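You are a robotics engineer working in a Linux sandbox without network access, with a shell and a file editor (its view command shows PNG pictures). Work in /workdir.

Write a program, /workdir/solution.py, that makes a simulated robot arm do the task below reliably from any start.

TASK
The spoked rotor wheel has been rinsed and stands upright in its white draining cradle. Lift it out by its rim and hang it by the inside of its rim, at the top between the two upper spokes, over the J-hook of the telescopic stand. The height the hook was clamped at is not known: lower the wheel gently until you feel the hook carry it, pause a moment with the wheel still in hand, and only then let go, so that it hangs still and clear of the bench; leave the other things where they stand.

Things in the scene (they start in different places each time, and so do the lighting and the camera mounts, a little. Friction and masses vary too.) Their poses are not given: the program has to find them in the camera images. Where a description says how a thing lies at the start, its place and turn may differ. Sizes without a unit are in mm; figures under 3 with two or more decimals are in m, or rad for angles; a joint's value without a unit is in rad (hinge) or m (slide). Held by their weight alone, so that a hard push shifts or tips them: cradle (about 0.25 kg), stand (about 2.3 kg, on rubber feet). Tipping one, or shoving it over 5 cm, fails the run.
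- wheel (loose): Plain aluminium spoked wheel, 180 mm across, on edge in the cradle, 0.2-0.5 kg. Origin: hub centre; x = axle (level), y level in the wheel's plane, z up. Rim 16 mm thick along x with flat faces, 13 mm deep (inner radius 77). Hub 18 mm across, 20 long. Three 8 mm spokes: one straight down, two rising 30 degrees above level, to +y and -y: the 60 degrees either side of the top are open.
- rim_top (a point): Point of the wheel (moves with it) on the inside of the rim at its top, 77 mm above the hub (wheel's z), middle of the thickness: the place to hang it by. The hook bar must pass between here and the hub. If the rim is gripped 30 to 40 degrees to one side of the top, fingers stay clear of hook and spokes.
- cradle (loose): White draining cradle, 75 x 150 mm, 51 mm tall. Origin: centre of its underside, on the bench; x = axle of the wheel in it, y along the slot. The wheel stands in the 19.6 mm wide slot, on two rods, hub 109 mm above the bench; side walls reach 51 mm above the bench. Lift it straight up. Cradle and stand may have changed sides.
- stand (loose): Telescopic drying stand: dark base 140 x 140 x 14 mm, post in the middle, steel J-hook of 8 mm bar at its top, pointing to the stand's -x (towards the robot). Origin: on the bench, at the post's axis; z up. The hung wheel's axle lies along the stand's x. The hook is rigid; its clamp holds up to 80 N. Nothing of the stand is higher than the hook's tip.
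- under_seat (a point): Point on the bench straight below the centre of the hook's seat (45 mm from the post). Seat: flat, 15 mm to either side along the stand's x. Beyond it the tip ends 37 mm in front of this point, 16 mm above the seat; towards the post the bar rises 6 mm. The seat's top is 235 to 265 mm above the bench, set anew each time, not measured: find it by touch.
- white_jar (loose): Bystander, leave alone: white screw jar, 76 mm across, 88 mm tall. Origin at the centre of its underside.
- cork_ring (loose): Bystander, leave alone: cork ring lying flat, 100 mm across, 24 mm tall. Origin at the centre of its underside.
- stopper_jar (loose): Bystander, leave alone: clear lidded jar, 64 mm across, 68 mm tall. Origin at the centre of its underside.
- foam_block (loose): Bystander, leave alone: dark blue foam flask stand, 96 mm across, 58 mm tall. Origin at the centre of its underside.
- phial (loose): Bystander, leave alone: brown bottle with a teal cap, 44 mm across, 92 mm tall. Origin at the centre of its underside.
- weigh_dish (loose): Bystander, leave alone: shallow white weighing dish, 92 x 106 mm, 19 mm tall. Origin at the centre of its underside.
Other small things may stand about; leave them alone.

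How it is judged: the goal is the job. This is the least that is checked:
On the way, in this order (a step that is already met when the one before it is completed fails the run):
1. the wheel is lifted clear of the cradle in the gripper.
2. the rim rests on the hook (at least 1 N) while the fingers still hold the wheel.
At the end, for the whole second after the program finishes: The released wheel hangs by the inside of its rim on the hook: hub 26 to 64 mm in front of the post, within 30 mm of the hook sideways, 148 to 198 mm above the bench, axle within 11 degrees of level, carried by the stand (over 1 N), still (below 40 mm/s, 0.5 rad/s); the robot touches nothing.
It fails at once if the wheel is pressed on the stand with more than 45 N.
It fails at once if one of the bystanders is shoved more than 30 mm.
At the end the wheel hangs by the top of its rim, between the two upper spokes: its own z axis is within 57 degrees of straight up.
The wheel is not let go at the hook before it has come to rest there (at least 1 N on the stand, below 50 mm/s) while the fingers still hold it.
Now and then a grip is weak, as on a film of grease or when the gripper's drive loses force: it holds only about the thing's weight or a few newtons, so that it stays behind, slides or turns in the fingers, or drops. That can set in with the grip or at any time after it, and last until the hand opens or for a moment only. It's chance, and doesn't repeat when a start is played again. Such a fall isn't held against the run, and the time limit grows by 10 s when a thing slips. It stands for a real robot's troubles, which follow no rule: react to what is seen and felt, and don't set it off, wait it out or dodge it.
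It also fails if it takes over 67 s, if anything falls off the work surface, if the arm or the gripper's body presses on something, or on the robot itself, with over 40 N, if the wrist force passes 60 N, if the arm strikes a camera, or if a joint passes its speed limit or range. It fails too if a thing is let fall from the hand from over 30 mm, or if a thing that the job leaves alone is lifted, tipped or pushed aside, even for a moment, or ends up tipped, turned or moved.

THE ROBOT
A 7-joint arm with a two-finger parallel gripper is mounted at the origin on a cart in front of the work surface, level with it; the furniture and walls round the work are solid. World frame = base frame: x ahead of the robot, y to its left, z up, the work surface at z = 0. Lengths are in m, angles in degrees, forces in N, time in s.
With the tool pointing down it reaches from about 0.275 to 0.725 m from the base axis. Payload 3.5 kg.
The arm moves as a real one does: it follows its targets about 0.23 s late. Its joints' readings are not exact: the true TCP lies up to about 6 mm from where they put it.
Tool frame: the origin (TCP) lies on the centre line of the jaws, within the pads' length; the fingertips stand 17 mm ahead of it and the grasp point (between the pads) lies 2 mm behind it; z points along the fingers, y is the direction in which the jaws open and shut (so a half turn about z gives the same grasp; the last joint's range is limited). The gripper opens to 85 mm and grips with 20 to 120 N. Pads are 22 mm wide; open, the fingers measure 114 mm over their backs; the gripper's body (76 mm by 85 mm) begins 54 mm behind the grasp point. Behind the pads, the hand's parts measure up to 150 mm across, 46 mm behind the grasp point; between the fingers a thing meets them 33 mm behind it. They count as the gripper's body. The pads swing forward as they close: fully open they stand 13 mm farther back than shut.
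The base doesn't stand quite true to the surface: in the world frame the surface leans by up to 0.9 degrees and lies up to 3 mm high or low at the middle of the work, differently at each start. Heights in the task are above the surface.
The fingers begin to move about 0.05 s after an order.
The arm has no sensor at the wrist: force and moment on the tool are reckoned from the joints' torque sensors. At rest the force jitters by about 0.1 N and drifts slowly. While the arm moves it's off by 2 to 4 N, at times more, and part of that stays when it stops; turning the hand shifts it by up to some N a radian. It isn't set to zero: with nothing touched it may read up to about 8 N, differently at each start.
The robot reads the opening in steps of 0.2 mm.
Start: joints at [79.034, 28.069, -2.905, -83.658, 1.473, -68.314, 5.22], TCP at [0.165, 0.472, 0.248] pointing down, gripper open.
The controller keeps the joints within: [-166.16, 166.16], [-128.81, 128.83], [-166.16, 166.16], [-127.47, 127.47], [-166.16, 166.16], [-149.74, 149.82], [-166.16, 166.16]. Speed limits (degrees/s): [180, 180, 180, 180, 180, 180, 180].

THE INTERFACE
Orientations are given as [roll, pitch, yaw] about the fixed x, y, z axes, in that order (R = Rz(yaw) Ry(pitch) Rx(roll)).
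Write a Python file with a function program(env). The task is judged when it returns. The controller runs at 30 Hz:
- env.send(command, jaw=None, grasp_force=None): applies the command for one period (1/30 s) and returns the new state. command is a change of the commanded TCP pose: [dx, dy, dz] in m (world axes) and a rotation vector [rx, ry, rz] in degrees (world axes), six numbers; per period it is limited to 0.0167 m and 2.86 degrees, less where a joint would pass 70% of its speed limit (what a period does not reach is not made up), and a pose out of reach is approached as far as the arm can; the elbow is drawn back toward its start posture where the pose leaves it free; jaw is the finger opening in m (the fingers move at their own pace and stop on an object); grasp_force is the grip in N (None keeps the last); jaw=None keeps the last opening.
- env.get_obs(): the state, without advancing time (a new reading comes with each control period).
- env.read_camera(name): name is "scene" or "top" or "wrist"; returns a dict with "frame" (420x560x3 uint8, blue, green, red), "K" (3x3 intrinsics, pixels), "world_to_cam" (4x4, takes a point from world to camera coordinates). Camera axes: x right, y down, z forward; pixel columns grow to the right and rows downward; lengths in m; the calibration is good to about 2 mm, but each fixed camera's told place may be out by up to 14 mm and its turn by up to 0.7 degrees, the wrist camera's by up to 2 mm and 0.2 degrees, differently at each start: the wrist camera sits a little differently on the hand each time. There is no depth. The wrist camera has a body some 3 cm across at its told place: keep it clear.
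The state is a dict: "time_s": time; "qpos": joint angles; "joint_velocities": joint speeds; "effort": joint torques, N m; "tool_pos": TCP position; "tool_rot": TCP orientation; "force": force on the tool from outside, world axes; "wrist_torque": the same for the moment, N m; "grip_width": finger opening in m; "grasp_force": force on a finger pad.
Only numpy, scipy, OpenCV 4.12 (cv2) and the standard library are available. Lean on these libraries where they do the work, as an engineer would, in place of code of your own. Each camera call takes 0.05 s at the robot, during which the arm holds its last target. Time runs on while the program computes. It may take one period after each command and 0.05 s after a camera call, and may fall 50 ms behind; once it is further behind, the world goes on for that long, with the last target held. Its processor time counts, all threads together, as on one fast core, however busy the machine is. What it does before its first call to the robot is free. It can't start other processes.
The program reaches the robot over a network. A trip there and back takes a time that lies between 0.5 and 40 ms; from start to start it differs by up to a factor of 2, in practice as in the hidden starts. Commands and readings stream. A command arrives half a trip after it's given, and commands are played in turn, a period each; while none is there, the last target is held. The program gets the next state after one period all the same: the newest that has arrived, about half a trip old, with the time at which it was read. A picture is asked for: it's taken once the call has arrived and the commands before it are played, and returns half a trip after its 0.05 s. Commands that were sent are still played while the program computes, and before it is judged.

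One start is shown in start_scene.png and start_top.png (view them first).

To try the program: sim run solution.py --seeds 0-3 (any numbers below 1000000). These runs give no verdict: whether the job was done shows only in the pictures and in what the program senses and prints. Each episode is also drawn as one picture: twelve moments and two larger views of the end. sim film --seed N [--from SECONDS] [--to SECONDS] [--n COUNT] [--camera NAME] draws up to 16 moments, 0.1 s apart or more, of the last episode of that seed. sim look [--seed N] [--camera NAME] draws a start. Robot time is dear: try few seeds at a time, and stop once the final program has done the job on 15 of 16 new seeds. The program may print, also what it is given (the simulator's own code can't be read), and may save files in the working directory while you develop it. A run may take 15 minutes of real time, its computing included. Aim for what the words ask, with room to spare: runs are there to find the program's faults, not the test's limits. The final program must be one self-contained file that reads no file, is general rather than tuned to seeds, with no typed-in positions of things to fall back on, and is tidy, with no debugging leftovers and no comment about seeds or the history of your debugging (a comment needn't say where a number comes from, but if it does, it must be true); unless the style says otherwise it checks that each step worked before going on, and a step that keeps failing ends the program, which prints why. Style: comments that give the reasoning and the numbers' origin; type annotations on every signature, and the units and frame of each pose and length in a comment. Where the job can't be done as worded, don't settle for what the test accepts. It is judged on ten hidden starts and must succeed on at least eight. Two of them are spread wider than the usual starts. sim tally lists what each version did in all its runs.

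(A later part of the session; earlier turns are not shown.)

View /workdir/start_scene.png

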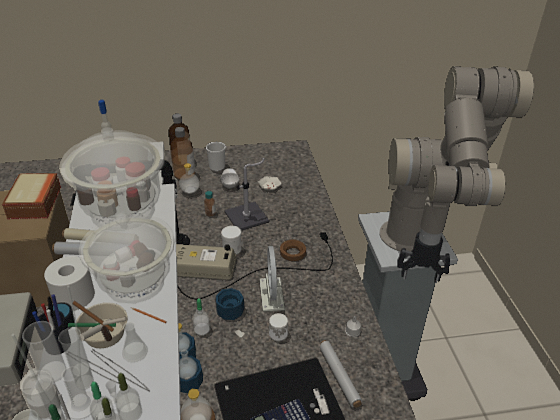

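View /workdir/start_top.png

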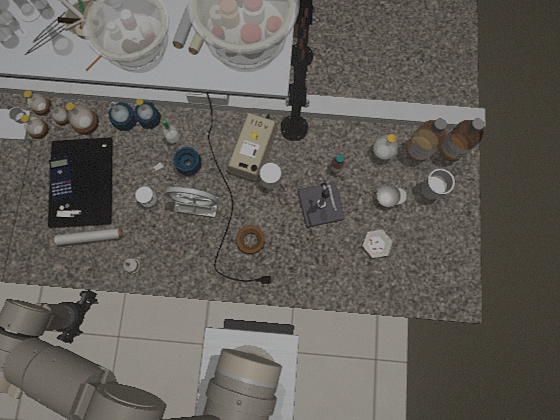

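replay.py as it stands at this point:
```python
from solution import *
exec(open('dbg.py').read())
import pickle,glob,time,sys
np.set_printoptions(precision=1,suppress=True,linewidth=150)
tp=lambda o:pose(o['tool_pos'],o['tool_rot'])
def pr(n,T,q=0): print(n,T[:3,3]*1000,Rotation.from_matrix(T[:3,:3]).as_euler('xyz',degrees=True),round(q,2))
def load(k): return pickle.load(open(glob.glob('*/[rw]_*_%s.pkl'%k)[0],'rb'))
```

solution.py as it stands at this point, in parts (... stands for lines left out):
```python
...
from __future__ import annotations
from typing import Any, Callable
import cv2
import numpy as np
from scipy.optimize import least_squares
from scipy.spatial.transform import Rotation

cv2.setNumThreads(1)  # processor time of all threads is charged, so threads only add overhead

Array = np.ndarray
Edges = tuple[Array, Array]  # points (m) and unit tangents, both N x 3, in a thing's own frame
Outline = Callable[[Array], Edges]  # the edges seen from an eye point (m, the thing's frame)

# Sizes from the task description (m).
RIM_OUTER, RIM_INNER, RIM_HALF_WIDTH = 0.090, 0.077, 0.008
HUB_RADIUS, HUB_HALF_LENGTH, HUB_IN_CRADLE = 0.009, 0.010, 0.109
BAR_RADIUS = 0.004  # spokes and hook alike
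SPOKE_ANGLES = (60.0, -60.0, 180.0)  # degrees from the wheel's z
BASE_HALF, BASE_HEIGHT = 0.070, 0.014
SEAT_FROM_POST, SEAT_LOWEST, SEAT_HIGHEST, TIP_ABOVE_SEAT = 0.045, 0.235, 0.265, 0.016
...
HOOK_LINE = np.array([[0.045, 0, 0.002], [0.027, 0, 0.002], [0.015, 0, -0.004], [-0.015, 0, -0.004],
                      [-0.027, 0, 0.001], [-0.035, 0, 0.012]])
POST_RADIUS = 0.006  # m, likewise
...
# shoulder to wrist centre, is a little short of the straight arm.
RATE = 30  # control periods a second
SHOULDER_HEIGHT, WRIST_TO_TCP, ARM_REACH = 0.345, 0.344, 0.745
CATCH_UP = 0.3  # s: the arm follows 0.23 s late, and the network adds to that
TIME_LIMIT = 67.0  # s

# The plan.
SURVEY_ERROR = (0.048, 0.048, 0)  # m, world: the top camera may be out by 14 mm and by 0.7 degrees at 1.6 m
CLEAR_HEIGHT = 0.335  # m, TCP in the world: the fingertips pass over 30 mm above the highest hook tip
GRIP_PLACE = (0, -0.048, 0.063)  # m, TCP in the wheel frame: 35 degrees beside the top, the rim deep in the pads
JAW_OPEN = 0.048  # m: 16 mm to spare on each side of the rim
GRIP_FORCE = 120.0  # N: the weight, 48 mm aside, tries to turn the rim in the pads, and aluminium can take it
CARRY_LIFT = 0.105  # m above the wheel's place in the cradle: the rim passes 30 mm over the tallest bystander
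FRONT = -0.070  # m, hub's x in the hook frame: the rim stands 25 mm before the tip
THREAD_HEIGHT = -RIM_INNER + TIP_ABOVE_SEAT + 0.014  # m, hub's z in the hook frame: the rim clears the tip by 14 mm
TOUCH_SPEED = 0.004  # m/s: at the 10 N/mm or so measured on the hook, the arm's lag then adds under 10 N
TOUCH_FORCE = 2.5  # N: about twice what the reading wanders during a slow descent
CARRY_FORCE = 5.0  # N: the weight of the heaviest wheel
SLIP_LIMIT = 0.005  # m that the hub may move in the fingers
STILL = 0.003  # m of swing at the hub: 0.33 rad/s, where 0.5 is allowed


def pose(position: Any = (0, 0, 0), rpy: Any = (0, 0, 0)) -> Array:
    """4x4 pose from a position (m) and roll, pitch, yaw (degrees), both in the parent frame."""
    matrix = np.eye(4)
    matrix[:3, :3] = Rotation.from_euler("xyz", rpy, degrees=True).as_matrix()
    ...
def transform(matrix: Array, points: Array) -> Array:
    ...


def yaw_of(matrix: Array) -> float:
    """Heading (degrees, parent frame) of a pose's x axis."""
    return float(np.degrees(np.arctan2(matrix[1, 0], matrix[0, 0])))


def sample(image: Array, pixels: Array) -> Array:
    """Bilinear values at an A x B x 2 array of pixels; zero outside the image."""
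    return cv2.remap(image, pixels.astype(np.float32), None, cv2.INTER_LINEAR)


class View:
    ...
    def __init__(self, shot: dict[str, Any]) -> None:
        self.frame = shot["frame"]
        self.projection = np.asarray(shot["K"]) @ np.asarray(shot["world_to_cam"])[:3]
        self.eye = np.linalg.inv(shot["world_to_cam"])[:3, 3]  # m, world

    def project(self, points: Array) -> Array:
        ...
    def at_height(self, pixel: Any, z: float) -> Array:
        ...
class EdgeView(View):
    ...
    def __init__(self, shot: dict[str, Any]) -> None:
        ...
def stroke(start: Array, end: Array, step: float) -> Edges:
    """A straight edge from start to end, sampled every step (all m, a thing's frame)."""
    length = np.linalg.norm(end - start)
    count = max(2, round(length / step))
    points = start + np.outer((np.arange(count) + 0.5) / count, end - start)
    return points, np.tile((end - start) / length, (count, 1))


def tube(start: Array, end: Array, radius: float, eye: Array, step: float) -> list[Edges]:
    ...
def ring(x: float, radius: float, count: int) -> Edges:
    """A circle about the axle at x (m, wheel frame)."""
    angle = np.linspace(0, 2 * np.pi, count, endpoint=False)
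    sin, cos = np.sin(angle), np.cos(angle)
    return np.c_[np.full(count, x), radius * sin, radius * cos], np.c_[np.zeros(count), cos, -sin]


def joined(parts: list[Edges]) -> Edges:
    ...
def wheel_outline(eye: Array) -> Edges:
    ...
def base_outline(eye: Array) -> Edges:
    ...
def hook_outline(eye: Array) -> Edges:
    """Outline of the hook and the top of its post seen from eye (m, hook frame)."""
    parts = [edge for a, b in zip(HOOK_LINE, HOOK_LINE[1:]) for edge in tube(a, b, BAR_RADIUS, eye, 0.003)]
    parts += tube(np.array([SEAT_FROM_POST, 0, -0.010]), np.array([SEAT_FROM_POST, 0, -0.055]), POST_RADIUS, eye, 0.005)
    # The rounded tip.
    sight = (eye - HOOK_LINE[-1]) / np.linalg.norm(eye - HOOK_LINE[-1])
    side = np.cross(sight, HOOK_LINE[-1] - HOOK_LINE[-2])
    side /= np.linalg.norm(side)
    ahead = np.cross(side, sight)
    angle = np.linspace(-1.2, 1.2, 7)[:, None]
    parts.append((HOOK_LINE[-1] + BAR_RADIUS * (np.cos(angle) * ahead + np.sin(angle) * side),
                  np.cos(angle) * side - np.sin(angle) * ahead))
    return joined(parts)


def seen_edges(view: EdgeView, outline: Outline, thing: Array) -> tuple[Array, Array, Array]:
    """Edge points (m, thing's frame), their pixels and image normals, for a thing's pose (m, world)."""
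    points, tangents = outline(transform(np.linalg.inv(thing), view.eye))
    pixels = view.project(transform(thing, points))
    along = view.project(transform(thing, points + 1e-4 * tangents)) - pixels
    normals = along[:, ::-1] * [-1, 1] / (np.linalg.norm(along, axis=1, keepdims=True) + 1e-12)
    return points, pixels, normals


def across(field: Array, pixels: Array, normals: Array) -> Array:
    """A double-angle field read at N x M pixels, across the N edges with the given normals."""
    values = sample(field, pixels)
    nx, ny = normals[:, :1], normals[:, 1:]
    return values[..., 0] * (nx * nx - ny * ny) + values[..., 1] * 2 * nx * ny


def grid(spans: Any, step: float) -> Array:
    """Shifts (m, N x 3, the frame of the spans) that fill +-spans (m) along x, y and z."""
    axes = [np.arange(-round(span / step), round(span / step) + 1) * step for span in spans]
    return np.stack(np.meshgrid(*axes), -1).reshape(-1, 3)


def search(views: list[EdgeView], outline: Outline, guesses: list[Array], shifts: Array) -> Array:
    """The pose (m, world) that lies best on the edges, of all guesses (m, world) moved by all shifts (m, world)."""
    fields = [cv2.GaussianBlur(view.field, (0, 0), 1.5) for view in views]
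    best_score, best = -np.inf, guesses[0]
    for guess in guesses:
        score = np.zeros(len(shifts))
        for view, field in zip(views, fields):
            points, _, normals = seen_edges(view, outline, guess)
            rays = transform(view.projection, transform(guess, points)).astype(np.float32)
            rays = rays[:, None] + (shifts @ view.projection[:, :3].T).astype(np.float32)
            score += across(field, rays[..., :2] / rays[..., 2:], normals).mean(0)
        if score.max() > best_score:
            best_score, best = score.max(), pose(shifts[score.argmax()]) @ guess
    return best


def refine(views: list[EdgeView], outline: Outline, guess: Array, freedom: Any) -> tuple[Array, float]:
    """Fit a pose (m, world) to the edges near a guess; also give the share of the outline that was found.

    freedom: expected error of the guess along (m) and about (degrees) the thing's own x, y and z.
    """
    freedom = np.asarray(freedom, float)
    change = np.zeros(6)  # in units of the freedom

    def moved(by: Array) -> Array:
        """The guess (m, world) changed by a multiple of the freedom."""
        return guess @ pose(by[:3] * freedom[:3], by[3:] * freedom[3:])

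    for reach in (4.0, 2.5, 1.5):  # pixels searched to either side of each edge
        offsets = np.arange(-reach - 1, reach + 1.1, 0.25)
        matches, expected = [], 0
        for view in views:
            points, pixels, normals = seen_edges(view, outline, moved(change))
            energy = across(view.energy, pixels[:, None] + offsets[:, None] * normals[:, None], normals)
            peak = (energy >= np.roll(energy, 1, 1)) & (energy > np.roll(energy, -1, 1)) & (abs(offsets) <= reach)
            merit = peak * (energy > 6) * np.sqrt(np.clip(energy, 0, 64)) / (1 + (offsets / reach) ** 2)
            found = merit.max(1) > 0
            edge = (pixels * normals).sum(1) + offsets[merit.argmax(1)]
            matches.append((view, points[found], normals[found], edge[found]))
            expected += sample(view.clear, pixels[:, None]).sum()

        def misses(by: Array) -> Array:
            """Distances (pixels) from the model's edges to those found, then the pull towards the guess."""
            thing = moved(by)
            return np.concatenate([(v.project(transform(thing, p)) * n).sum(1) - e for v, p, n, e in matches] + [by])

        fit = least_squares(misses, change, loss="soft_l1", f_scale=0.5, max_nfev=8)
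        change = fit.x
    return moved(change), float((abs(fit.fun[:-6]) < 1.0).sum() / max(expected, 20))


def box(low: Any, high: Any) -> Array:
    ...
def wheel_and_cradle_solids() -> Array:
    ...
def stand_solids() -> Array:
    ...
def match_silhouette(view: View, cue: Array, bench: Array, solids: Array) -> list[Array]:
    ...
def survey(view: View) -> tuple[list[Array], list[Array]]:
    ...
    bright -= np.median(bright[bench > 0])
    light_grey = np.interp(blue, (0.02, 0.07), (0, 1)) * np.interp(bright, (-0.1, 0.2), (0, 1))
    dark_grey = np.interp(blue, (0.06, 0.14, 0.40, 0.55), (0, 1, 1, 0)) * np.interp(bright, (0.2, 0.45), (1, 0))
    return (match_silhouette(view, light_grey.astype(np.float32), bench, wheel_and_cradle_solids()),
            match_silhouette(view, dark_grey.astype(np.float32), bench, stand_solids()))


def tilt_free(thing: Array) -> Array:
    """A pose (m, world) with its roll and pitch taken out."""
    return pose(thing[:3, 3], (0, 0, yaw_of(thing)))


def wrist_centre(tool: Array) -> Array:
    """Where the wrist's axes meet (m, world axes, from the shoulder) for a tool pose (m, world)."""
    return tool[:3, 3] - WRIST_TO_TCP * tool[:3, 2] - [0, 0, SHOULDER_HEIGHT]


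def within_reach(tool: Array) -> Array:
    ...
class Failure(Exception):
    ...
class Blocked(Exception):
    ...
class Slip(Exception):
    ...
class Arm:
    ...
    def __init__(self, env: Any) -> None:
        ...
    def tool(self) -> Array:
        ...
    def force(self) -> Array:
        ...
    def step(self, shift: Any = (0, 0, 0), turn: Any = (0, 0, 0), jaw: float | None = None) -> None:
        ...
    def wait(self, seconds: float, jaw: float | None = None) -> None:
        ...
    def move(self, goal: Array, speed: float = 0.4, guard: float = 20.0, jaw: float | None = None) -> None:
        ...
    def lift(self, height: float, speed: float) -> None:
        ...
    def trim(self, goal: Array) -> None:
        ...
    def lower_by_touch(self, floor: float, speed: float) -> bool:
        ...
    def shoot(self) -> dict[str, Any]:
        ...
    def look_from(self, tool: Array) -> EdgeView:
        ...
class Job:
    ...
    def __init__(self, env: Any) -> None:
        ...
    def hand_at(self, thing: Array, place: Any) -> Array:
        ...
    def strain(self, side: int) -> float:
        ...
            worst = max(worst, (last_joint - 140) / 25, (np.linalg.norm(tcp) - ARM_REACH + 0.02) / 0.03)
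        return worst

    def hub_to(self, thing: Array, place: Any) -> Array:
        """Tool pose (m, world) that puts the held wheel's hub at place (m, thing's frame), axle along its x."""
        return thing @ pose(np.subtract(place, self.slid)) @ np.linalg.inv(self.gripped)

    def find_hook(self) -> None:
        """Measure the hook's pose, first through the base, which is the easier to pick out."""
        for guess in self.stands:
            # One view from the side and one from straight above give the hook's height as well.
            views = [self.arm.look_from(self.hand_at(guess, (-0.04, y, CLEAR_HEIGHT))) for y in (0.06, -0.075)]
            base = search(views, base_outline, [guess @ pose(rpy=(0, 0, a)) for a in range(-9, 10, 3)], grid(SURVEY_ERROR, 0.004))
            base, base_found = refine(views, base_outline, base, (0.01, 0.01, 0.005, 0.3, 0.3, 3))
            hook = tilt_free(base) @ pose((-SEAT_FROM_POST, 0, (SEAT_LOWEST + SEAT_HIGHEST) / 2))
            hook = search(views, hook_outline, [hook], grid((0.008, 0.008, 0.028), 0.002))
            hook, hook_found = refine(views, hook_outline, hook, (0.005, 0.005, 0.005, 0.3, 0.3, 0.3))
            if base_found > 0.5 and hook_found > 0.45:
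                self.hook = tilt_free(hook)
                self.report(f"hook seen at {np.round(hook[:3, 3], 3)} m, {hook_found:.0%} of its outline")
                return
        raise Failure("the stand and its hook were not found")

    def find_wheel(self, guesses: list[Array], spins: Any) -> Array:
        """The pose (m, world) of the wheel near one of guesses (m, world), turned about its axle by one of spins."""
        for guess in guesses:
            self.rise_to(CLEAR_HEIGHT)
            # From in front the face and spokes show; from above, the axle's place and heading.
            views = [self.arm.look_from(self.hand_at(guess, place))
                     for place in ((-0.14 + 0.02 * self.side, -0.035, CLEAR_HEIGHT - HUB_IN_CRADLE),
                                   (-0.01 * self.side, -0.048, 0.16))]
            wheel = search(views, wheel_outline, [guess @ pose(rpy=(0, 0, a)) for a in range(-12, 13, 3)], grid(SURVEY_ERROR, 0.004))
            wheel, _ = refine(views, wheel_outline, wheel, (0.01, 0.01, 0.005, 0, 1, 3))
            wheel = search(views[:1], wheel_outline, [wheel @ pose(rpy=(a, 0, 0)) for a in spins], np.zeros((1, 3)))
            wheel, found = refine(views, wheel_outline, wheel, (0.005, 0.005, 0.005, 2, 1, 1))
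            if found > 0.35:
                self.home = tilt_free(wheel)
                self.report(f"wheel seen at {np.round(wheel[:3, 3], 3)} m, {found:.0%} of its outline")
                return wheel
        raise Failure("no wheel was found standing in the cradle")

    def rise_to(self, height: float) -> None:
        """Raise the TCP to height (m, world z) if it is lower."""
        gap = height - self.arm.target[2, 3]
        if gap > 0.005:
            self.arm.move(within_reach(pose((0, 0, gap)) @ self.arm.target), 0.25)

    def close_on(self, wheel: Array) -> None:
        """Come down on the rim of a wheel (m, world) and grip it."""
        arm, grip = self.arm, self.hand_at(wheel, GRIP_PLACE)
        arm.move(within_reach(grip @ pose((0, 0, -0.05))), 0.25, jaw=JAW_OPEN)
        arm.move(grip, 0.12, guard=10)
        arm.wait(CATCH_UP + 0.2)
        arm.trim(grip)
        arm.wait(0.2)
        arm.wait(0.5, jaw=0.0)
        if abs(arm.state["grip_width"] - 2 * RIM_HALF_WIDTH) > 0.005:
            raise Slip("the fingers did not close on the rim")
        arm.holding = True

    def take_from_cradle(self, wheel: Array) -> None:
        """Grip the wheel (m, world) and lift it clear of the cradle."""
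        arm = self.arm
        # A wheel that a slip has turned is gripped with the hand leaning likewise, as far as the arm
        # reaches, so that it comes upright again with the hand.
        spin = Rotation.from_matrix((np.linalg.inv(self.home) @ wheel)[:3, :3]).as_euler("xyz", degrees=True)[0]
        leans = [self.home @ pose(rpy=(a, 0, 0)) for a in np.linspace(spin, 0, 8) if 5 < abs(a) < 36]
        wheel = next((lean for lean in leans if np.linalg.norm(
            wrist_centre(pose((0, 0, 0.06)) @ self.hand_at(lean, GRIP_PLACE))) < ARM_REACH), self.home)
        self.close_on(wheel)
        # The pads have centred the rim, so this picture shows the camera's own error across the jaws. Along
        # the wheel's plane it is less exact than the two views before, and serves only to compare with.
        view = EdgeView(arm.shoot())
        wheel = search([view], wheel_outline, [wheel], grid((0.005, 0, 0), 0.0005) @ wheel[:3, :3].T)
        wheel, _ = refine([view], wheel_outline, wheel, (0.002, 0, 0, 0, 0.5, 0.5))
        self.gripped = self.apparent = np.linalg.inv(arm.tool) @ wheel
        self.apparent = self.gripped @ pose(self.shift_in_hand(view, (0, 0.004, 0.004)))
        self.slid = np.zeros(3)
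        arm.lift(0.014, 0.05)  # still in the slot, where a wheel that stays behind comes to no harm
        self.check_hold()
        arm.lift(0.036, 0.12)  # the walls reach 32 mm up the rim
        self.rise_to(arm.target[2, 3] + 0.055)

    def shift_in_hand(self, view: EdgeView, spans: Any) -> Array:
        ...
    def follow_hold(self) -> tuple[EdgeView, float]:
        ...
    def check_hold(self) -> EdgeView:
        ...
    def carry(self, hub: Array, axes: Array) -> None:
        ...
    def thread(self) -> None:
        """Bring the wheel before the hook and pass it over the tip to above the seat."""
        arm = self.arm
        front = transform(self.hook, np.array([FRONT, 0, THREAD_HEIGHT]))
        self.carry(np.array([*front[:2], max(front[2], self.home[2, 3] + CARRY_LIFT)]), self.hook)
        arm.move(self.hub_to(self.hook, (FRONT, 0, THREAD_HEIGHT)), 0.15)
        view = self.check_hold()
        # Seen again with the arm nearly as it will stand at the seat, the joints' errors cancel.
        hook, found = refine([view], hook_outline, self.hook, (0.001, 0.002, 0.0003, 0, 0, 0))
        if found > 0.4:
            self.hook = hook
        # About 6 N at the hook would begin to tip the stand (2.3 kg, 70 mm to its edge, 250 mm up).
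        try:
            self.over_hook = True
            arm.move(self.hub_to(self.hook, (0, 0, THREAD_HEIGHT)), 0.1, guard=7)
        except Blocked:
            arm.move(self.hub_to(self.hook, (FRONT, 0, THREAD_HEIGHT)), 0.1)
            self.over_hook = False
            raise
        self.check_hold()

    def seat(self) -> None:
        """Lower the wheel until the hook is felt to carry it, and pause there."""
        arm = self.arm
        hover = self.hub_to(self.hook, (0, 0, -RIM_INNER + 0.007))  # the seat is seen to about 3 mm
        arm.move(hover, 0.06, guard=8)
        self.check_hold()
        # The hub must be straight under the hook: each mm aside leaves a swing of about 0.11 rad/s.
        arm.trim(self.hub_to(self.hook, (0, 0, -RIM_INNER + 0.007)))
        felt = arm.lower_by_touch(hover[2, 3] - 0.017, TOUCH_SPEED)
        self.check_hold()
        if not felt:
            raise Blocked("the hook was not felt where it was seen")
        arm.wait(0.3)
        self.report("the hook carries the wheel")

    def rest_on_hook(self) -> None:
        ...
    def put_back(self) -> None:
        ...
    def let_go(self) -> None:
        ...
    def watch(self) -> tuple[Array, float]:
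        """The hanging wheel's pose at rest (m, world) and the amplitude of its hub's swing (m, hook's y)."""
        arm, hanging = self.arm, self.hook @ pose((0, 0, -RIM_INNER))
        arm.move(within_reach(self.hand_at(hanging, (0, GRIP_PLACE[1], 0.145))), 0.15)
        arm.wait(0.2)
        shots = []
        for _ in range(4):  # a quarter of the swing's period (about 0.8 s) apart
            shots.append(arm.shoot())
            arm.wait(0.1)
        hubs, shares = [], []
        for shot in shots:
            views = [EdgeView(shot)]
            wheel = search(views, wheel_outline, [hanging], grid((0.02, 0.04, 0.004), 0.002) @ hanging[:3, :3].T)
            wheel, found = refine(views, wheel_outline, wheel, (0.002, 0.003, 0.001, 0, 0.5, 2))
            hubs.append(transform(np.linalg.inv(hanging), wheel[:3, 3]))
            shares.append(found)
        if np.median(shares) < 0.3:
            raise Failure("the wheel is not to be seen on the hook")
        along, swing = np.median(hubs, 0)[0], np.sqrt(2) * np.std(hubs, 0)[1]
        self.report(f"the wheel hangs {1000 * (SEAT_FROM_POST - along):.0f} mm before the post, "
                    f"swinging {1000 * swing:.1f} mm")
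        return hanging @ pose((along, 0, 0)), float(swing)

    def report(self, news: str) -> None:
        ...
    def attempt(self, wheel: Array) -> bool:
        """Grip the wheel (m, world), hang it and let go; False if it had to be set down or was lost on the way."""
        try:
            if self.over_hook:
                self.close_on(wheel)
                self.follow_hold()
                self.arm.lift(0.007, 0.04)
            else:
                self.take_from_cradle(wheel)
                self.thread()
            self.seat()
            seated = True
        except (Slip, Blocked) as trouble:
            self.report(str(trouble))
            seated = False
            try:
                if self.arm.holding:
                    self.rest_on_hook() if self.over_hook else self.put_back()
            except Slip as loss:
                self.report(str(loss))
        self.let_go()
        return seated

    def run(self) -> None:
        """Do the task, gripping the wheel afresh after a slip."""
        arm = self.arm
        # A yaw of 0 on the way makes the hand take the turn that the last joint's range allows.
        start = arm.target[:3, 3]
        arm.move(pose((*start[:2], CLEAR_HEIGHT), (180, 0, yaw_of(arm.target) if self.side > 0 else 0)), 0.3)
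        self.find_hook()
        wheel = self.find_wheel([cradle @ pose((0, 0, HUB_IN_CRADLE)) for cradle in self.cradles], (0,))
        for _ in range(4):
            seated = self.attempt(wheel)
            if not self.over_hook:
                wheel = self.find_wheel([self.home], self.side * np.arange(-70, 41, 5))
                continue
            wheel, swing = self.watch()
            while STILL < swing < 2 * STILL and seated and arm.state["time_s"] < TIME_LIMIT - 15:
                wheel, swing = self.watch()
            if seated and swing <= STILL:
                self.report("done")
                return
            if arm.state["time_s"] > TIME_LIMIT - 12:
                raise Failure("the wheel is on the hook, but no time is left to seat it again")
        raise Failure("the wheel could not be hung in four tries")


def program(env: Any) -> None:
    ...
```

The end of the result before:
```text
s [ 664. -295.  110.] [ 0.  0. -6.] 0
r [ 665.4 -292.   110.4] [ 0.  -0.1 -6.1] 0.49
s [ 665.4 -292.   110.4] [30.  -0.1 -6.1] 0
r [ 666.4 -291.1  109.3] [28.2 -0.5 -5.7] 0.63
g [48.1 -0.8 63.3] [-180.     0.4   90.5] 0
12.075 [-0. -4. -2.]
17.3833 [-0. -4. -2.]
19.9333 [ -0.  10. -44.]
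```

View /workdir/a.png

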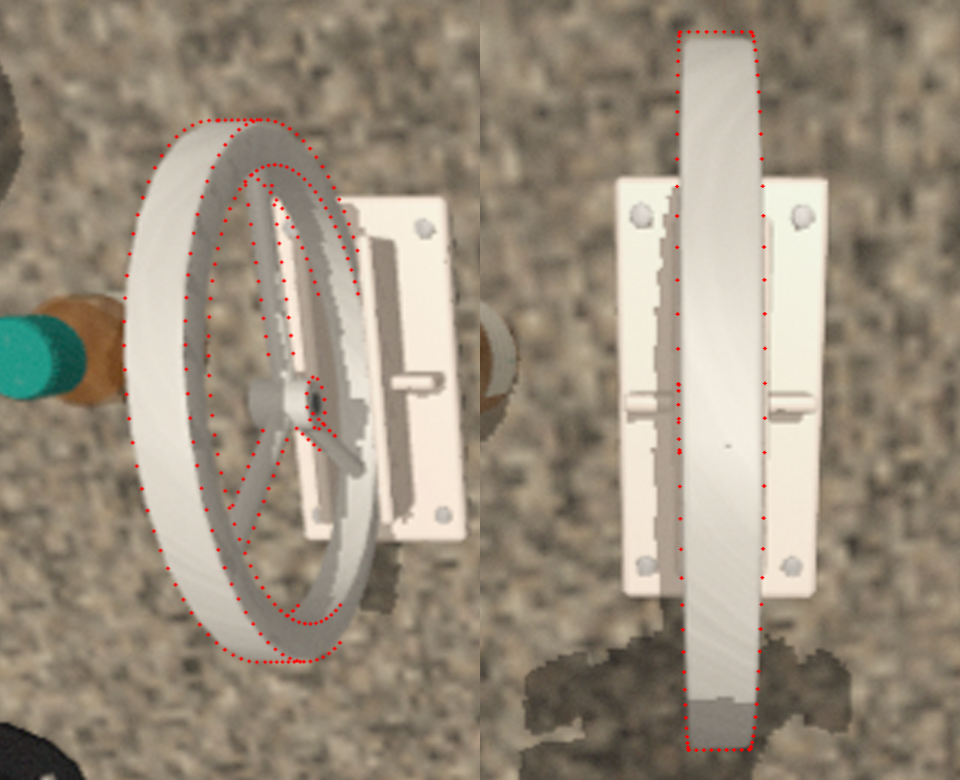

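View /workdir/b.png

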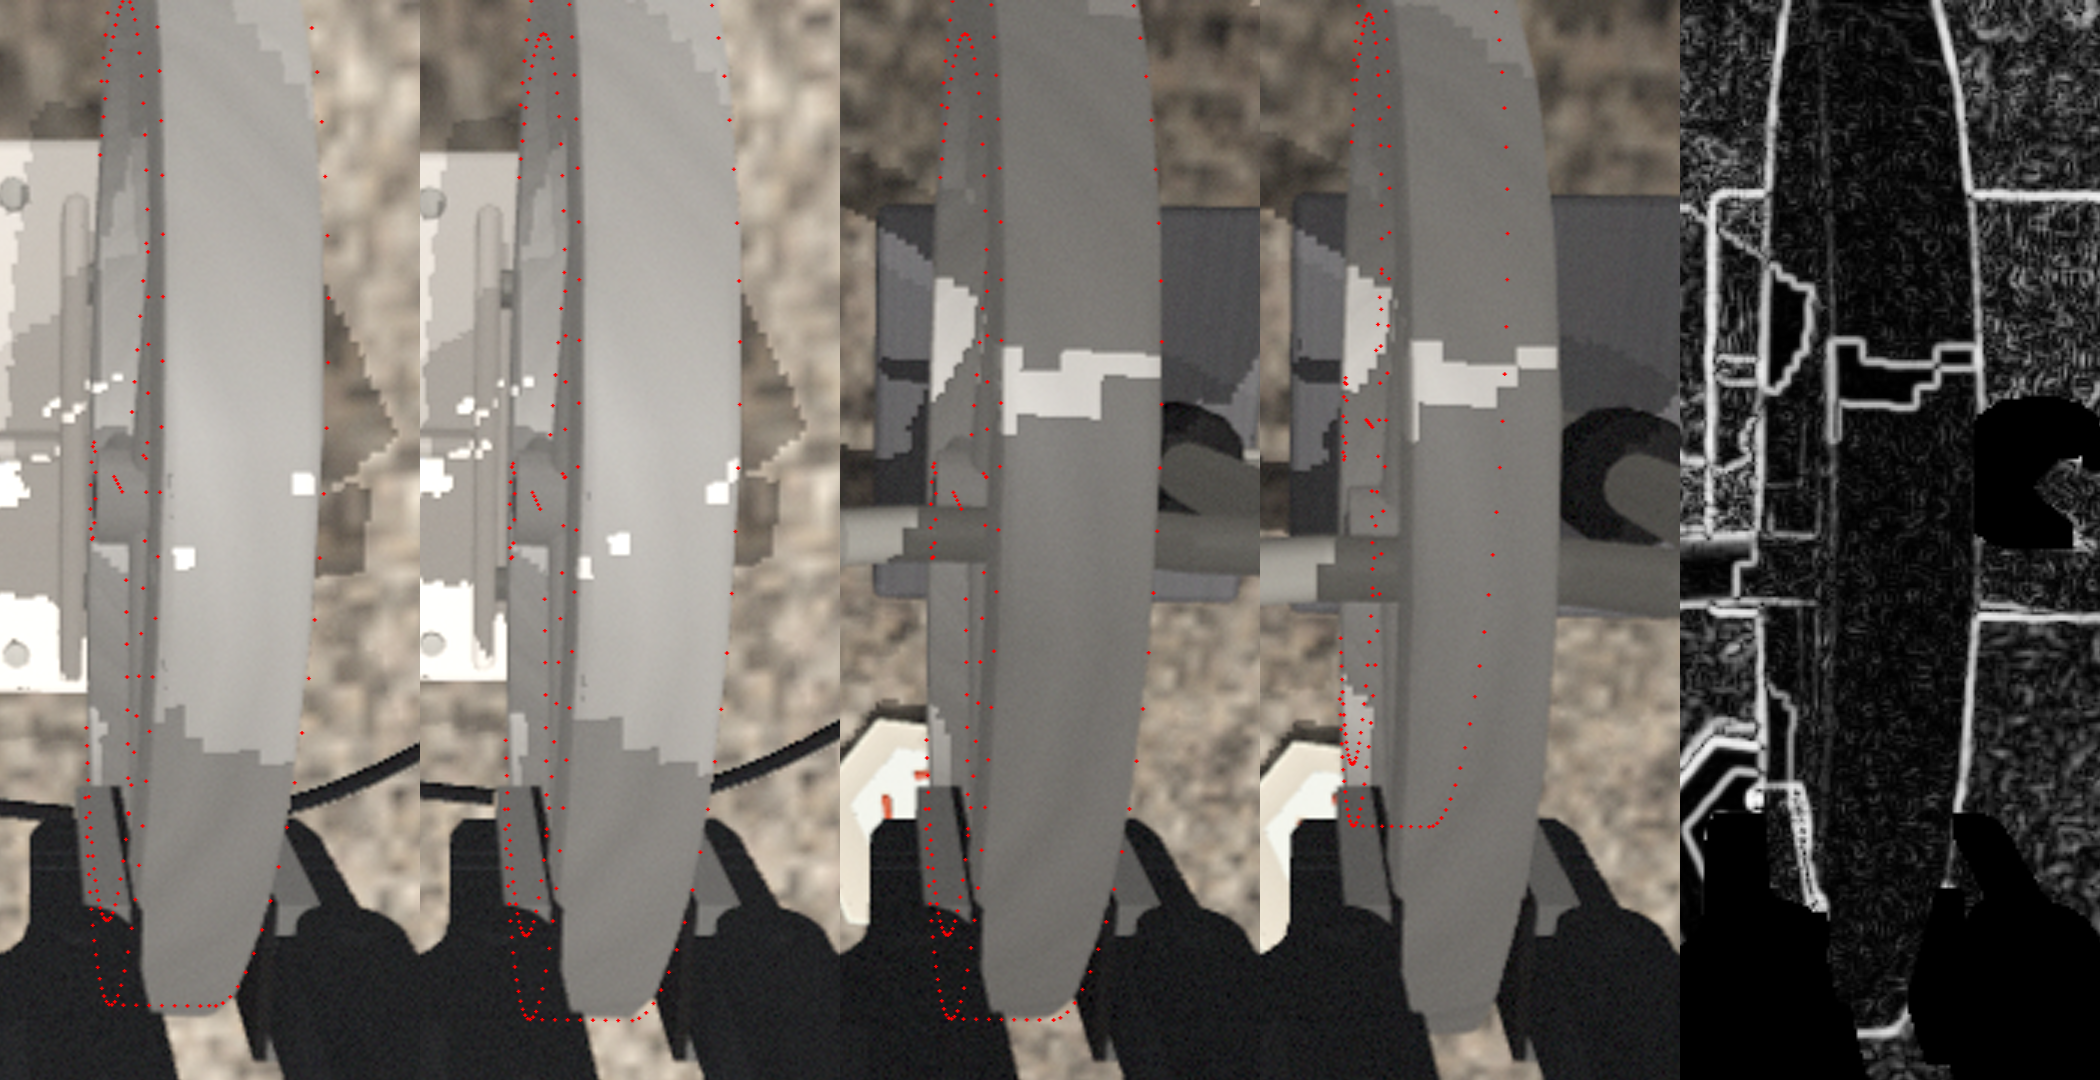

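```bash
cd /workdir; python3 - <<'E'
v=open('vis.py').read()
def rep(s,a,b):
    assert s.count(a)==1,(s.count(a),a); return s.replace(a,b)
v=rep(v,"# points (m) and unit tangents, both N x 3, in a thing's own frame","# sample points and the stretch of edge each stands for (m, N x 3, a thing's frame)")
v=rep(v,"np.tile((end - start) / length, (count, 1))","np.tile((end - start) / count, (count, 1))")
v=rep(v,'''    length = np.linalg.norm(end - start)
    count = max(2, round(length / step))''','''    count = max(2, round(np.linalg.norm(end - start) / step))''')
v=rep(v,"    return np.c_[np.full(count, x), radius * sin, radius * cos], np.c_[np.zeros(count), cos, -sin]",
"    points = np.c_[np.full(count, x), radius * sin, radius * cos]\n    return points, np.c_[np.zeros(count), cos, -sin] * 2 * np.pi * radius / count")
v=rep(v,"np.cos(angle) * side - np.sin(angle) * ahead))","0.4 * BAR_RADIUS * (np.cos(angle) * side - np.sin(angle) * ahead)))")
v=rep(v,'''        self.eye = np''','''        self.focal = shot["K"][0][0]  # pixels
        self.eye = np''')
a=v.index("def seen_edges");b=v.index("def across")
v=v[:a]+'''def seen_edges(view: EdgeView, outline: Outline, thing: Array) -> tuple[Array, Array, Array, Array]:
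    """Edge points (m, thing's frame) with their pixels, normals and lengths in the picture; thing in m, world."""
    points, tangents = outline(transform(np.linalg.inv(thing), view.eye))
    pixels = view.project(transform(thing, points))
    along = view.project(transform(thing, points + tangents / 2)) - view.project(transform(thing, points - tangents / 2))
    lengths = np.linalg.norm(along, axis=1) + 1e-9
    return points, pixels, along[:, ::-1] * [-1, 1] / lengths[:, None], lengths


'''+v[b:]
a=v.index("def search");b=v.index("def refine")
v=v[:a]+'''def search(views: list[EdgeView], outline: Outline, guesses: list[Array], shifts: Array, step: float) -> Array:
    """The pose (m, world) that lies best on the edges, of all guesses (m, world) moved by all shifts.

    shifts: N x 3, in m along the axes of the middle guess, step (m) apart.
    """
    middle = guesses[len(guesses) // 2]
    shifts = shifts @ middle[:3, :3].T
    # The edges are blurred by half a step, so that none can fall between two shifts.
    fields = [cv2.GaussianBlur(view.field, (0, 0), 0.5 * step * view.focal / np.linalg.norm(view.eye - middle[:3, 3]))
              for view in views]
    best_score, best = -np.inf, middle
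    for guess in guesses:
        score = np.zeros(len(shifts))
        for view, field in zip(views, fields):
            points, _, normals, lengths = seen_edges(view, outline, guess)
            rays = transform(view.projection, transform(guess, points)).astype(np.float32)
            rays = rays[:, None] + (shifts @ view.projection[:, :3].T).astype(np.float32)
            score += lengths @ across(field, rays[..., :2] / rays[..., 2:], normals) / lengths.sum()
        if score.max() > best_score:
            best_score, best = score.max(), pose(shifts[score.argmax()]) @ guess
    return best


'''+v[b:]
v=rep(v,"points, pixels, normals = seen_edges(view, outline, moved(change))","points, pixels, normals, _ = seen_edges(view, outline, moved(change))")
v+='''

def yawed(thing: Array, span: int, step: int) -> list[Array]:
    """A pose (m, world) turned about its z by up to span either way, in steps (degrees)."""
    return [thing @ pose(rpy=(0, 0, angle)) for angle in range(-span, span + 1, step)]


def fit_hook(views: list[EdgeView], stand: Array) -> tuple[Array, float]:
    """The hook's pose near a rough pose of the stand (both m, world), and the share of outline found."""
    # The base is the easier to pick out, and leaves little but the hook's height open.
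    base = search(views, base_outline, yawed(stand, 12, 3), grid(SURVEY_ERROR, 0.004), 0.004)
    base, base_found = refine(views, base_outline, base, (0.01, 0.01, 0.005, 0.3, 0.3, 3))
    hook = tilt_free(base) @ pose((-SEAT_FROM_POST, 0, (SEAT_LOWEST + SEAT_HIGHEST) / 2))
    hook = search(views, hook_outline, [hook], grid((0.008, 0.008, 0.030), 0.002), 0.002)
    hook, hook_found = refine(views, hook_outline, hook, (0.005, 0.005, 0.005, 0.3, 0.3, 0.3))
    return tilt_free(hook), min(base_found, hook_found)


def fit_standing(views: list[EdgeView], guess: Array, spins: Any) -> tuple[Array, float]:
    """The pose of a wheel standing near a guess (both m, world), and the share of outline found.

    spins: the turns about the axle (degrees) to try; the first view must show the spokes.
    """
    wheel = search(views, wheel_outline, yawed(guess, 15, 3), grid(SURVEY_ERROR, 0.004), 0.004)
    wheel = search(views, wheel_outline, yawed(wheel, 3, 1), grid((0.006, 0.006, 0.0075), 0.0015), 0.0015)
    wheel, _ = refine(views, wheel_outline, wheel, (0.005, 0.005, 0.005, 0, 1, 2))
    wheel = search(views[:1], wheel_outline, [wheel @ pose(rpy=(a, 0, 0)) for a in spins], np.zeros((1, 3)), 0.002)
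    return refine(views, wheel_outline, wheel, (0.005, 0.005, 0.005, 2, 1, 1))


def fit_gripped(view: EdgeView, wheel: Array) -> Array:
    """A wheel's pose (m, world) corrected across the jaws, after the pads have centred its rim."""
    wheel = search([view], wheel_outline, [wheel], grid((0.005, 0, 0), 0.0005), 0.001)
    return refine([view], wheel_outline, wheel, (0.002, 0, 0, 0, 0.5, 0.5))[0]


def fit_slide(view: EdgeView, before: Array, tcp: Array, span: float) -> Array:
    """How far (m, wheel frame, up to span) a held wheel has moved in its plane from before; it and tcp in m, world."""
    shifts = grid((0, span, span), 0.0015)
    # The rim is still in the pads: neither past the fingertips (17 mm) nor up in the palm.
    tcp_to_hub = np.linalg.norm(transform(np.linalg.inv(before), tcp) - shifts, axis=1)
    shifts = shifts[(abs(tcp_to_hub - RIM_OUTER) < 0.024) & (shifts[:, 2] < 0.017)]
    wheel = search([view], wheel_outline, [before], shifts, 0.0015)
    wheel, _ = refine([view], wheel_outline, wheel, (0, 0.002, 0.002, 0, 0, 0))
    return transform(np.linalg.inv(before), wheel[:3, 3])


def fit_hanging(view: EdgeView, hanging: Array) -> tuple[Array, float]:
    """The hub's offset (m, hook's axes) from a pose (m, world) at rest on the seat, and the share of outline found."""
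    wheel = search([view], wheel_outline, [hanging], grid((0.018, 0.039, 0.0045), 0.0015), 0.0015)
    wheel, found = refine([view], wheel_outline, wheel, (0.002, 0.003, 0.001, 0, 0.5, 2))
    return transform(np.linalg.inv(hanging), wheel[:3, 3]), found
'''
tf='''def tilt_free(thing: Array) -> Array:
    """A pose (m, world) with its roll and pitch taken out."""
    return pose(thing[:3, 3], (0, 0, yaw_of(thing)))


'''
v=rep(v,"def sample(",tf+"def sample(")
v=rep(v,"# m, world: the top camera","# m: the top camera")
v=rep(v,"SLIP_LIMIT = 0.005  # m that the hub may move in the fingers\n","""SLIP_LIMIT = 0.005  # m: a hub that moves more in the fingers has slipped; a still one reads under 2.5 mm
SLIP_TO_GO_ON = 0.018  # m of slip, once it has stopped, with which the fingers still stay clear of the hook
""")
open('vis.py','w').write(v)

s=open('act.py').read()
s=rep(s,tf,"")
a=s.index("    def find_hook");b=s.index("    def rise_to")
s=s[:a]+'''    def find_hook(self) -> None:
        """Measure the hook's pose, trying the likely places of the stand in turn."""
        for guess in self.stands:
            # One view from the side and one from straight above give the hook's height as well.
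            views = [self.arm.look_from(self.hand_at(guess, (-0.04, y, CLEAR_HEIGHT))) for y in (0.06, -0.075)]
            self.hook, found = fit_hook(views, guess)
            if found > 0.45:
                self.report(f"hook seen at {np.round(self.hook[:3, 3], 3)} m, {found:.0%} of its outline")
                return
        raise Failure("the stand and its hook were not found")

    def find_wheel(self, guesses: list[Array], spins: Any) -> Array:
        """The pose (m, world) of the wheel near one of guesses (m, world), turned by one of spins (degrees)."""
        for guess in guesses:
            if np.linalg.norm((guess - self.hook)[:2, 3]) < 0.15:
                continue  # that is the stand, and the fingers would meet its hook
            self.rise_to(CLEAR_HEIGHT)
            # From in front the face and spokes show; from above, the axle's place and heading.
            # The camera sits 21 mm beside the jaws' middle, which the first place allows for.
            places = (-0.14 + 0.021 * self.side, -0.035, CLEAR_HEIGHT - HUB_IN_CRADLE), (-0.01 * self.side, -0.048, 0.16)
            wheel, found = fit_standing([self.arm.look_from(self.hand_at(guess, p)) for p in places], guess, spins)
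            if found > 0.38:
                self.home = tilt_free(wheel)
                self.report(f"wheel seen at {np.round(wheel[:3, 3], 3)} m, {found:.0%} of its outline")
                return wheel
        raise Failure("no wheel was found standing in the cradle")

'''+s[b:]
s=rep(s,'''        arm.wait(0.5, jaw=0.0)
        if abs(arm.state["grip_width"] - 2 * RIM_HALF_WIDTH) > 0.005:
            raise Slip("the fingers did not close on the rim")
''','''        for _ in range(round(1.5 * RATE)):
            arm.step(jaw=0.0)
            if arm.state["grasp_force"] > 0.9 * GRIP_FORCE:
                break
        arm.wait(0.1)
        if abs(arm.state["grip_width"] - 2 * RIM_HALF_WIDTH) > 0.005:
            raise Slip("the fingers did not close on the rim")
''')
a=s.index("        wheel = search([view], wheel_outline, [wheel], grid((0.005");b=s.index("    def carry")
s=s[:a]+'''        wheel = fit_gripped(view, wheel)
        self.gripped = np.linalg.inv(arm.tool) @ wheel
        self.apparent = self.gripped @ pose(fit_slide(view, wheel, arm.tool[:3, 3], 0.0045))
        self.slid = np.zeros(3)
        arm.lift(0.014, 0.05)  # still in the slot, where a wheel that stays behind comes to no harm
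        self.check_hold(0.0)
        arm.lift(0.036, 0.12)  # the walls reach 32 mm up the rim
        self.rise_to(arm.target[2, 3] + CARRY_LIFT - 0.05)

    def follow_hold(self) -> tuple[EdgeView, float]:
        """Bring self.slid up to date; give the picture and how far (m) the hub has moved since the last look."""
        arm = self.arm
        arm.wait(CATCH_UP)
        view = EdgeView(arm.shoot())
        slid = fit_slide(view, arm.tool @ self.apparent, arm.tool[:3, 3], 0.075)
        moved = float(np.linalg.norm(slid - self.slid))
        if moved > SLIP_LIMIT / 2:
            self.slid = slid
        return view, moved

    def check_hold(self, bearable: float) -> EdgeView:
        """Make sure that the wheel has not slipped, or has stopped within bearable (m); give the picture."""
        view, moved = self.follow_hold()
        if moved > SLIP_LIMIT:
            self.report(f"the wheel has moved {1000 * moved:.0f} mm in the fingers")
            if np.linalg.norm(self.slid) > bearable or self.follow_hold()[1] > SLIP_LIMIT / 2:
                raise Slip("the wheel needs a new grip")
        return view

'''+s[b:]
s=rep(s,"        view = self.check_hold()\n","        view = self.check_hold(SLIP_TO_GO_ON)\n")
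s=rep(s,'''        if found > 0.4:
            self.hook = hook
''','''        if found > 0.4:
            self.hook = hook
        arm.move(self.hub_to(self.hook, (FRONT, 0, THREAD_HEIGHT)), 0.08)
''')
s=rep(s,'''            raise
        self.check_hold()
''','''            raise
        self.check_hold(SLIP_TO_GO_ON)
''')
a=s.index("        hover = self.hub_to");b=s.index("        if not felt:")
s=s[:a]+'''        hover = (0, 0, -RIM_INNER + 0.007)  # m, hook frame: the seat is seen to about 3 mm
        arm.move(self.hub_to(self.hook, hover), 0.06, guard=8)
        self.check_hold(SLIP_TO_GO_ON)
        # The hub must be straight under the hook: each mm aside leaves a swing of about 0.11 rad/s.
        arm.trim(self.hub_to(self.hook, hover))
        felt = arm.lower_by_touch(arm.target[2, 3] - 0.017, TOUCH_SPEED)
        self.check_hold(0.0)
'''+s[b:]
a=s.index("        hubs, shares = [], []");b=s.index("        if np.median(shares)")
s=s[:a]+"        hubs, shares = zip(*(fit_hanging(EdgeView(shot), hanging) for shot in shots))\n"+s[b:]
s=rep(s,'''            while STILL < swing < 2 * STILL and seated and arm.state["time_s"] < TIME_LIMIT - 15:
                wheel, swing = self.watch()
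''','')
s=rep(s,'''            if arm.state["time_s"] > TIME_LIMIT - 12:
''','''            # A swing dies away only slowly, so the wheel is gripped and seated again, which takes about 11 s.
            if arm.state["time_s"] > TIME_LIMIT - 13:
''')
s=rep(s,'''                if self.arm.holding:
                    self.rest_on_hook() if self.over_hook else self.put_back()
''','''                if self.arm.holding and self.over_hook:
                    self.rest_on_hook()
                elif self.arm.holding:
                    self.put_back()
''')
open('act.py','w').write(s)
E
cat head.py vis.py coarse.py act.py > solution.py
cat > v.py <<'E'
from replay import *
from multiprocessing import Pool
import io,contextlib
def one(f):
  o=io.StringIO()
  with contextlib.redirect_stdout(o):
    rng=np.random.default_rng(0)
    d=pickle.load(open(f,'rb'));S=d['shots'];c,s=survey(View(S[0][1]));V=[EdgeView(x[1]) for x in S[1:5]]
    H,qh=fit_hook(V[:2],s[0]);t=time.process_time();W,qw=fit_standing(V[2:],c[0]@pose((0,0,.109)),(0,));t=time.process_time()-t
    eh=[];ew=[]
    for i in range(6):
        P=lambda:pose((*rng.uniform(-.035,.035,2),rng.uniform(-.006,.006)),(0,0,rng.uniform(-9,9)))
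        eh.append(np.linalg.norm((fit_hook(V[:2],pose((*(H@pose((.045,0,0)))[:2,3],0),(0,0,yaw_of(H)))@P())[0]-H)[:3,3]))
        ew.append(np.linalg.norm((fit_standing(V[2:],tilt_free(W)@P(),(0,))[0]-W)[:3,3]))
    fw=fit_standing(V[:2],s[0]@pose((0,0,.109)),(0,))[1];fh=fit_hook(V[2:],c[0])[1]
    print(f[-8:-4],'q %.2f %.2f false %.2f %.2f spread %.1f %.1f t %.2f'%(qh,qw,fh,fw,max(eh)*1e3,max(ew)*1e3,t))
    v=EdgeView(S[5][1]);T=tp(S[5][2]);w=fit_gripped(v,tilt_free(W));b=fit_slide(v,w,T[:3,3],.0045);A=np.linalg.inv(T)@w@pose(b)
    out=[]
    for x in S[6:]:
        if x[2]['grip_width']>.02: 
            if f[2]=='w' and '1754' not in f: break
            continue
        T=tp(x[2]);out.append('%.0f:%s'%(x[2]['time_s'],fit_slide(EdgeView(x[1]),T@A,T[:3,3],.075)[1:]*1000))
    print('    bias',b[1:]*1000,*out)
    r=[fit_hanging(EdgeView(x[1]),H@pose((0,0,-.077))) for x in S[-4:]];print('    hang',*[(a*1000) for a,q in r],round(min(q for a,q in r),2))
  return o.getvalue()
if __name__=='__main__':
    with Pool(4) as p: print(''.join(p.map(one,sorted(glob.glob('d/[rw]_*.pkl')+glob.glob('old/r_*')))))
    d=load(1728);print([(round(l[2]['time_s'],1),round(l[2]['grasp_force']),round(l[2]['grip_width']*1e3,1)) for l in d['log'] if 10<l[2]['time_s']<15.5][::4])
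E
export OMP_NUM_THREADS=1 OPENBLAS_NUM_THREADS=1; python3 v.py
```

```text
1518 q 0.79 0.59 false 0.18 0.19 spread 0.0 0.0 t 0.37
    bias [-0.8 -1.4] 11:[-0.6 -0.2] 15:[-1.  -0.5] 17:[ 0.2 -2.2] 18:[-0.9 -0.1] 21:[0.9 1.1]
    hang [ 1.8  0.5 -0.8] [ 1.8  0.2 -1.3] [ 1.8  0.2 -1.3] [ 1.8  0.3 -0.9] 0.62
1520 q 0.91 0.59 false 0.20 0.18 spread 0.0 0.1 t 0.48
    bias [-1.4 -2.2] 12:[ 0.5 -1. ] 16:[ 1.  -1.2] 18:[ 0.9 -2. ] 19:[ 1.1 -1. ] 22:[0.5 0.2]
    hang [ 1.7  1.1 -0.7] [ 1.6 -0.  -1.1] [ 1.6  0.3 -1.2] [ 1.6  2.  -0.9] 0.67
1516 q 0.86 0.60 false 0.20 0.25 spread 0.0 0.0 t 0.45
    bias [-0.6 -1. ] 11:[ 0.  -0.2] 15:[-1.1 -0.8] 16:[-1.2 -1.8] 17:[-0.5 -0.5] 20:[ 0. -0.]
    hang [ 1.8 -0.3 -0.2] [ 1.9 -0.4 -0.6] [ 1.9  0.4 -0.4] [ 1.8  0.8 -0.2] 0.59
1522 q 0.85 0.58 false 0.22 0.22 spread 0.0 0.0 t 0.46
    bias [-1.9 -1.5] 12:[-0.5 -0.7] 16:[-0.6 -0.6] 18:[-0.7 -1.1] 19:[-0.7 -0.4] 22:[0.6 0.3]
    hang [ 1.3  1.  -0.2] [ 1.6  0.8 -4.9] [ 1.4  0.2 -0.5] [ 1.6  2.5 -4.1] 0.56
1550 q 0.85 0.67 false 0.20 0.22 spread 0.0 0.0 t 0.35
    bias [-2.3 -1.1] 13:[ 0.1 -0.8] 17:[ 0.8 -0.6] 18:[ 0.  -1.5] 19:[ 1.2 -0.4] 22:[0.9 0.6]
    hang [ 1.4  0.2 -0.4] [ 1.4 -0.3 -0.6] [ 1.5  0.8 -2.4] [ 1.4  0.8 -0.1] 0.65
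1553 q 0.88 0.66 false 0.17 0.14 spread 0.2 0.1 t 0.42
    bias [-1.6 -1.4] 13:[-0.4 -0.3] 17:[-0.1 -0.3] 18:[-1.  -1.6] 19:[-0.1 -0.2] 23:[0.2 0.2]
    hang [ 0.7 -0.4 -1.5] [ 1.  -2.4 -2.4] [ 0.9 -2.  -3. ] [ 0.8  0.5 -1.5] 0.66
1569 q 0.85 0.69 false 0.15 0.30 spread 0.0 0.0 t 0.39
    bias [-1.9 -1.5] 12:[ 1.6 -1.6] 16:[0.2 0.2] 17:[-0.6 -1.1] 19:[ 2.  -0.5] 21:[0.8 1.1]
    hang [ 1.5 -0.8 -1.6] [ 1.7 -0.9 -3.4] [ 1.6  0.2 -3.1] [ 1.6  1.4 -1.2] 0.69
1566 q 0.88 0.68 false 0.23 0.23 spread 0.1 0.0 t 0.39
    bias [-1.2 -0.5] 13:[ 3.6 -0. ] 18:[ 0.9 -0.9] 19:[-0.1  0.2] 21:[ 0.6 -0.2] 22:[0.8 1.1]
    hang [ 1.2  1.5 -1.4] [ 1.2  1.3 -1.4] [ 1.2  0.8 -1.5] [ 1.2  0.8 -1.6] 0.62
1664 q 0.87 0.59 false 0.17 0.26 spread 0.1 0.0 t 0.41
    bias [-1. -2.] 11:[-11.   -7.7] 11:[-12.9  -9.1]
    hang [ 2.8 -1.1 -3. ] [ 2.7 -0.5 -2. ] [ 2.8 -0.7 -2.7] [ 2.6  0.4 -0.8] 0.61
1688 q 0.87 0.58 false 0.25 0.16 spread 0.0 0.0 t 0.32
    bias [-1.3 -2.1] 12:[ 0.4 -1.2] 16:[-2.7 -7.2] 16:[-5.3 -5.6] 20:[-5.5 -5.5]
    hang [2.  3.5 0.8] [ 2.   2.2 -0.9] [ 2.1  1.8 -0.6] [1.9 5.5 0.9] 0.53
1728 q 0.79 0.58 false 0.15 0.18 spread 0.0 0.0 t 0.42
    bias [-0.1 -0.2] 11:[-0.5 -0.2] 15:[-5.9 -4.8] 16:[-9.3 -7.5] 20:[-43.6 -18.2]
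    hang [-0.2 -0.5 -1. ] [-0.3  0.2 -1.5] [-0.3  1.4 -1.3] [-0.3  1.2 -1.2] 0.63
1754 q 0.81 0.57 false 0.22 0.18 spread 0.0 0.1 t 0.35
    bias [-1.7 -1.1] 12:[-0.4 -0.6] 16:[-0.6 -0.6] 17:[-0.9 -1.2] 18:[-0.9 -0.2] 20:[-8.6 -6.2] 20:[-8.5 -6.3] 28:[ 6.9 -3.1] 29:[ 4.8 -3. ] 33:[ 6.8 -3.1] 33:[ 6.8 -3.2] 42:[11.  -2.5] 43:[ 5.5 -6.4] 52:[ 4.2 -2.7] 53:[ 3.8 -2.9] 56:[ 4.2 -2.6]
    hang [ 1.5  0.1 -3.9] [ 1.3  1.6 -4. ] [ 1.4  2.5 -4. ] [ 1.4  1.3 -4. ] 0.57
1782 q 0.90 0.68 false 0.19 0.22 spread 0.0 0.0 t 0.37
    bias [-1.3 -0.5] 13:[ 0.8 -4.2] 17:[ 37.6 -21.4] 18:[ 37.7 -20.8] 22:[ 37.7 -21.5]
    hang [-10.5   3.9  -0. ] [-18.  -39.   -4.5] [-18.  -39.   -4.5] [-18.  -39.   -4.5] 0.0
1808 q 0.88 0.67 false 0.17 0.16 spread 0.0 0.1 t 0.38
    bias [-1.4 -1.4] 13:[-0.7 -0.5] 17:[-0.3 -0.4] 18:[-0.9 -1.9] 19:[-0.5 -0.2] 20:[ 2.1 -7.1] 21:[ 1.9 -7. ]
    hang [ 0.6 -0.2 -2. ] [ 0.9 -2.5 -3.4] [ 0.8 -2.5 -3.8] [ 0.7 -0.1 -1.6] 0.67
1339 q 0.84 0.61 false 0.14 0.26 spread 0.1 0.0 t 0.46
    bias [-0.5 -1.8] 13:[-0.6 -0.5] 17:[-0.4  0.1] 20:[-0.7 -0.4] 23:[-0.1 -0.2]
    hang [-1.7  1.4 -0.1] [-1.7  1.3 -0.7] [-2.3 -0.9 -1. ] [-2.  -0.1 -0.1] 0.55
1337 q 0.84 0.49 false 0.18 0.24 spread 0.0 0.0 t 0.33
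    bias [-0.7 -0. ] 14:[-2.8  0.2] 19:[-0.5  0. ] 22:[-0.6 -0.4] 26:[0.2 0.1]
    hang [ 1.9  0.5 -1.3] [ 2.3  0.6 -3.3] [ 2.1 -1.5 -3.3] [ 2.2 -2.9 -3.2] 0.48
1340 q 0.73 0.53 false 0.21 0.22 spread 0.3 0.0 t 0.33
    bias [-0.   0.1] 13:[-0.2 -0.4] 18:[-0.3 -0.4] 21:[-0.3 -0.3] 25:[0.4 0.1]
    hang [ 0.8  0.3 10.6] [ 0.6  1.7 12.3] [ 0.8 -1.5 11.5] [ 0.7 -1.  10.2] 0.44
1338 q 0.89 0.63 false 0.14 0.22 spread 0.1 0.1 t 0.33
    bias [0.2 0.2] 13:[-0.7 -0.4] 17:[-0.8 -0.4] 21:[-1.1 -0.7] 24:[-0.   0.1]
    hang [ 1.5  2.8 -0.5] [ 1.4  2.9 -3. ] [ 1.5  0.1 -3.2] [ 1.7  0.9 -3.8] 0.64

[(10.0, 0, 39.7), (10.2, 0, 19.8), (10.3, 117, 14.1), (10.6, 117, 14.1), (10.7, 117, 14.1), (10.8, 117, 13.9), (10.9, 117, 13.9), (11.1, 117, 13.9), (11.2, 117, 13.9), (11.5, 117, 13.9), (11.6, 117, 13.9), (11.8, 117, 13.9), (11.9, 117, 13.9), (12.0, 117, 13.9), (12.2, 117, 13.9), (12.3, 117, 13.9), (12.4, 117, 13.9), (12.6, 117, 13.9), (12.7, 117, 13.9), (12.8, 117, 13.9), (13.0, 117, 13.9), (13.1, 117, 13.9), (13.2, 117, 13.9), (13.4, 117, 13.9), (13.5, 117, 13.9), (13.6, 117, 13.9), (13.8, 117, 13.9), (13.9, 117, 13.9), (14.0, 117, 13.9), (14.2, 117, 13.9), (14.3, 117, 13.9), (14.4, 117, 13.9), (14.6, 117, 13.9), (14.7, 117, 13.9), (14.8, 117, 13.9), (15.0, 117, 13.9), (15.1, 117, 13.9), (15.2, 117, 13.9), (15.5, 119, 13.8)]
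```

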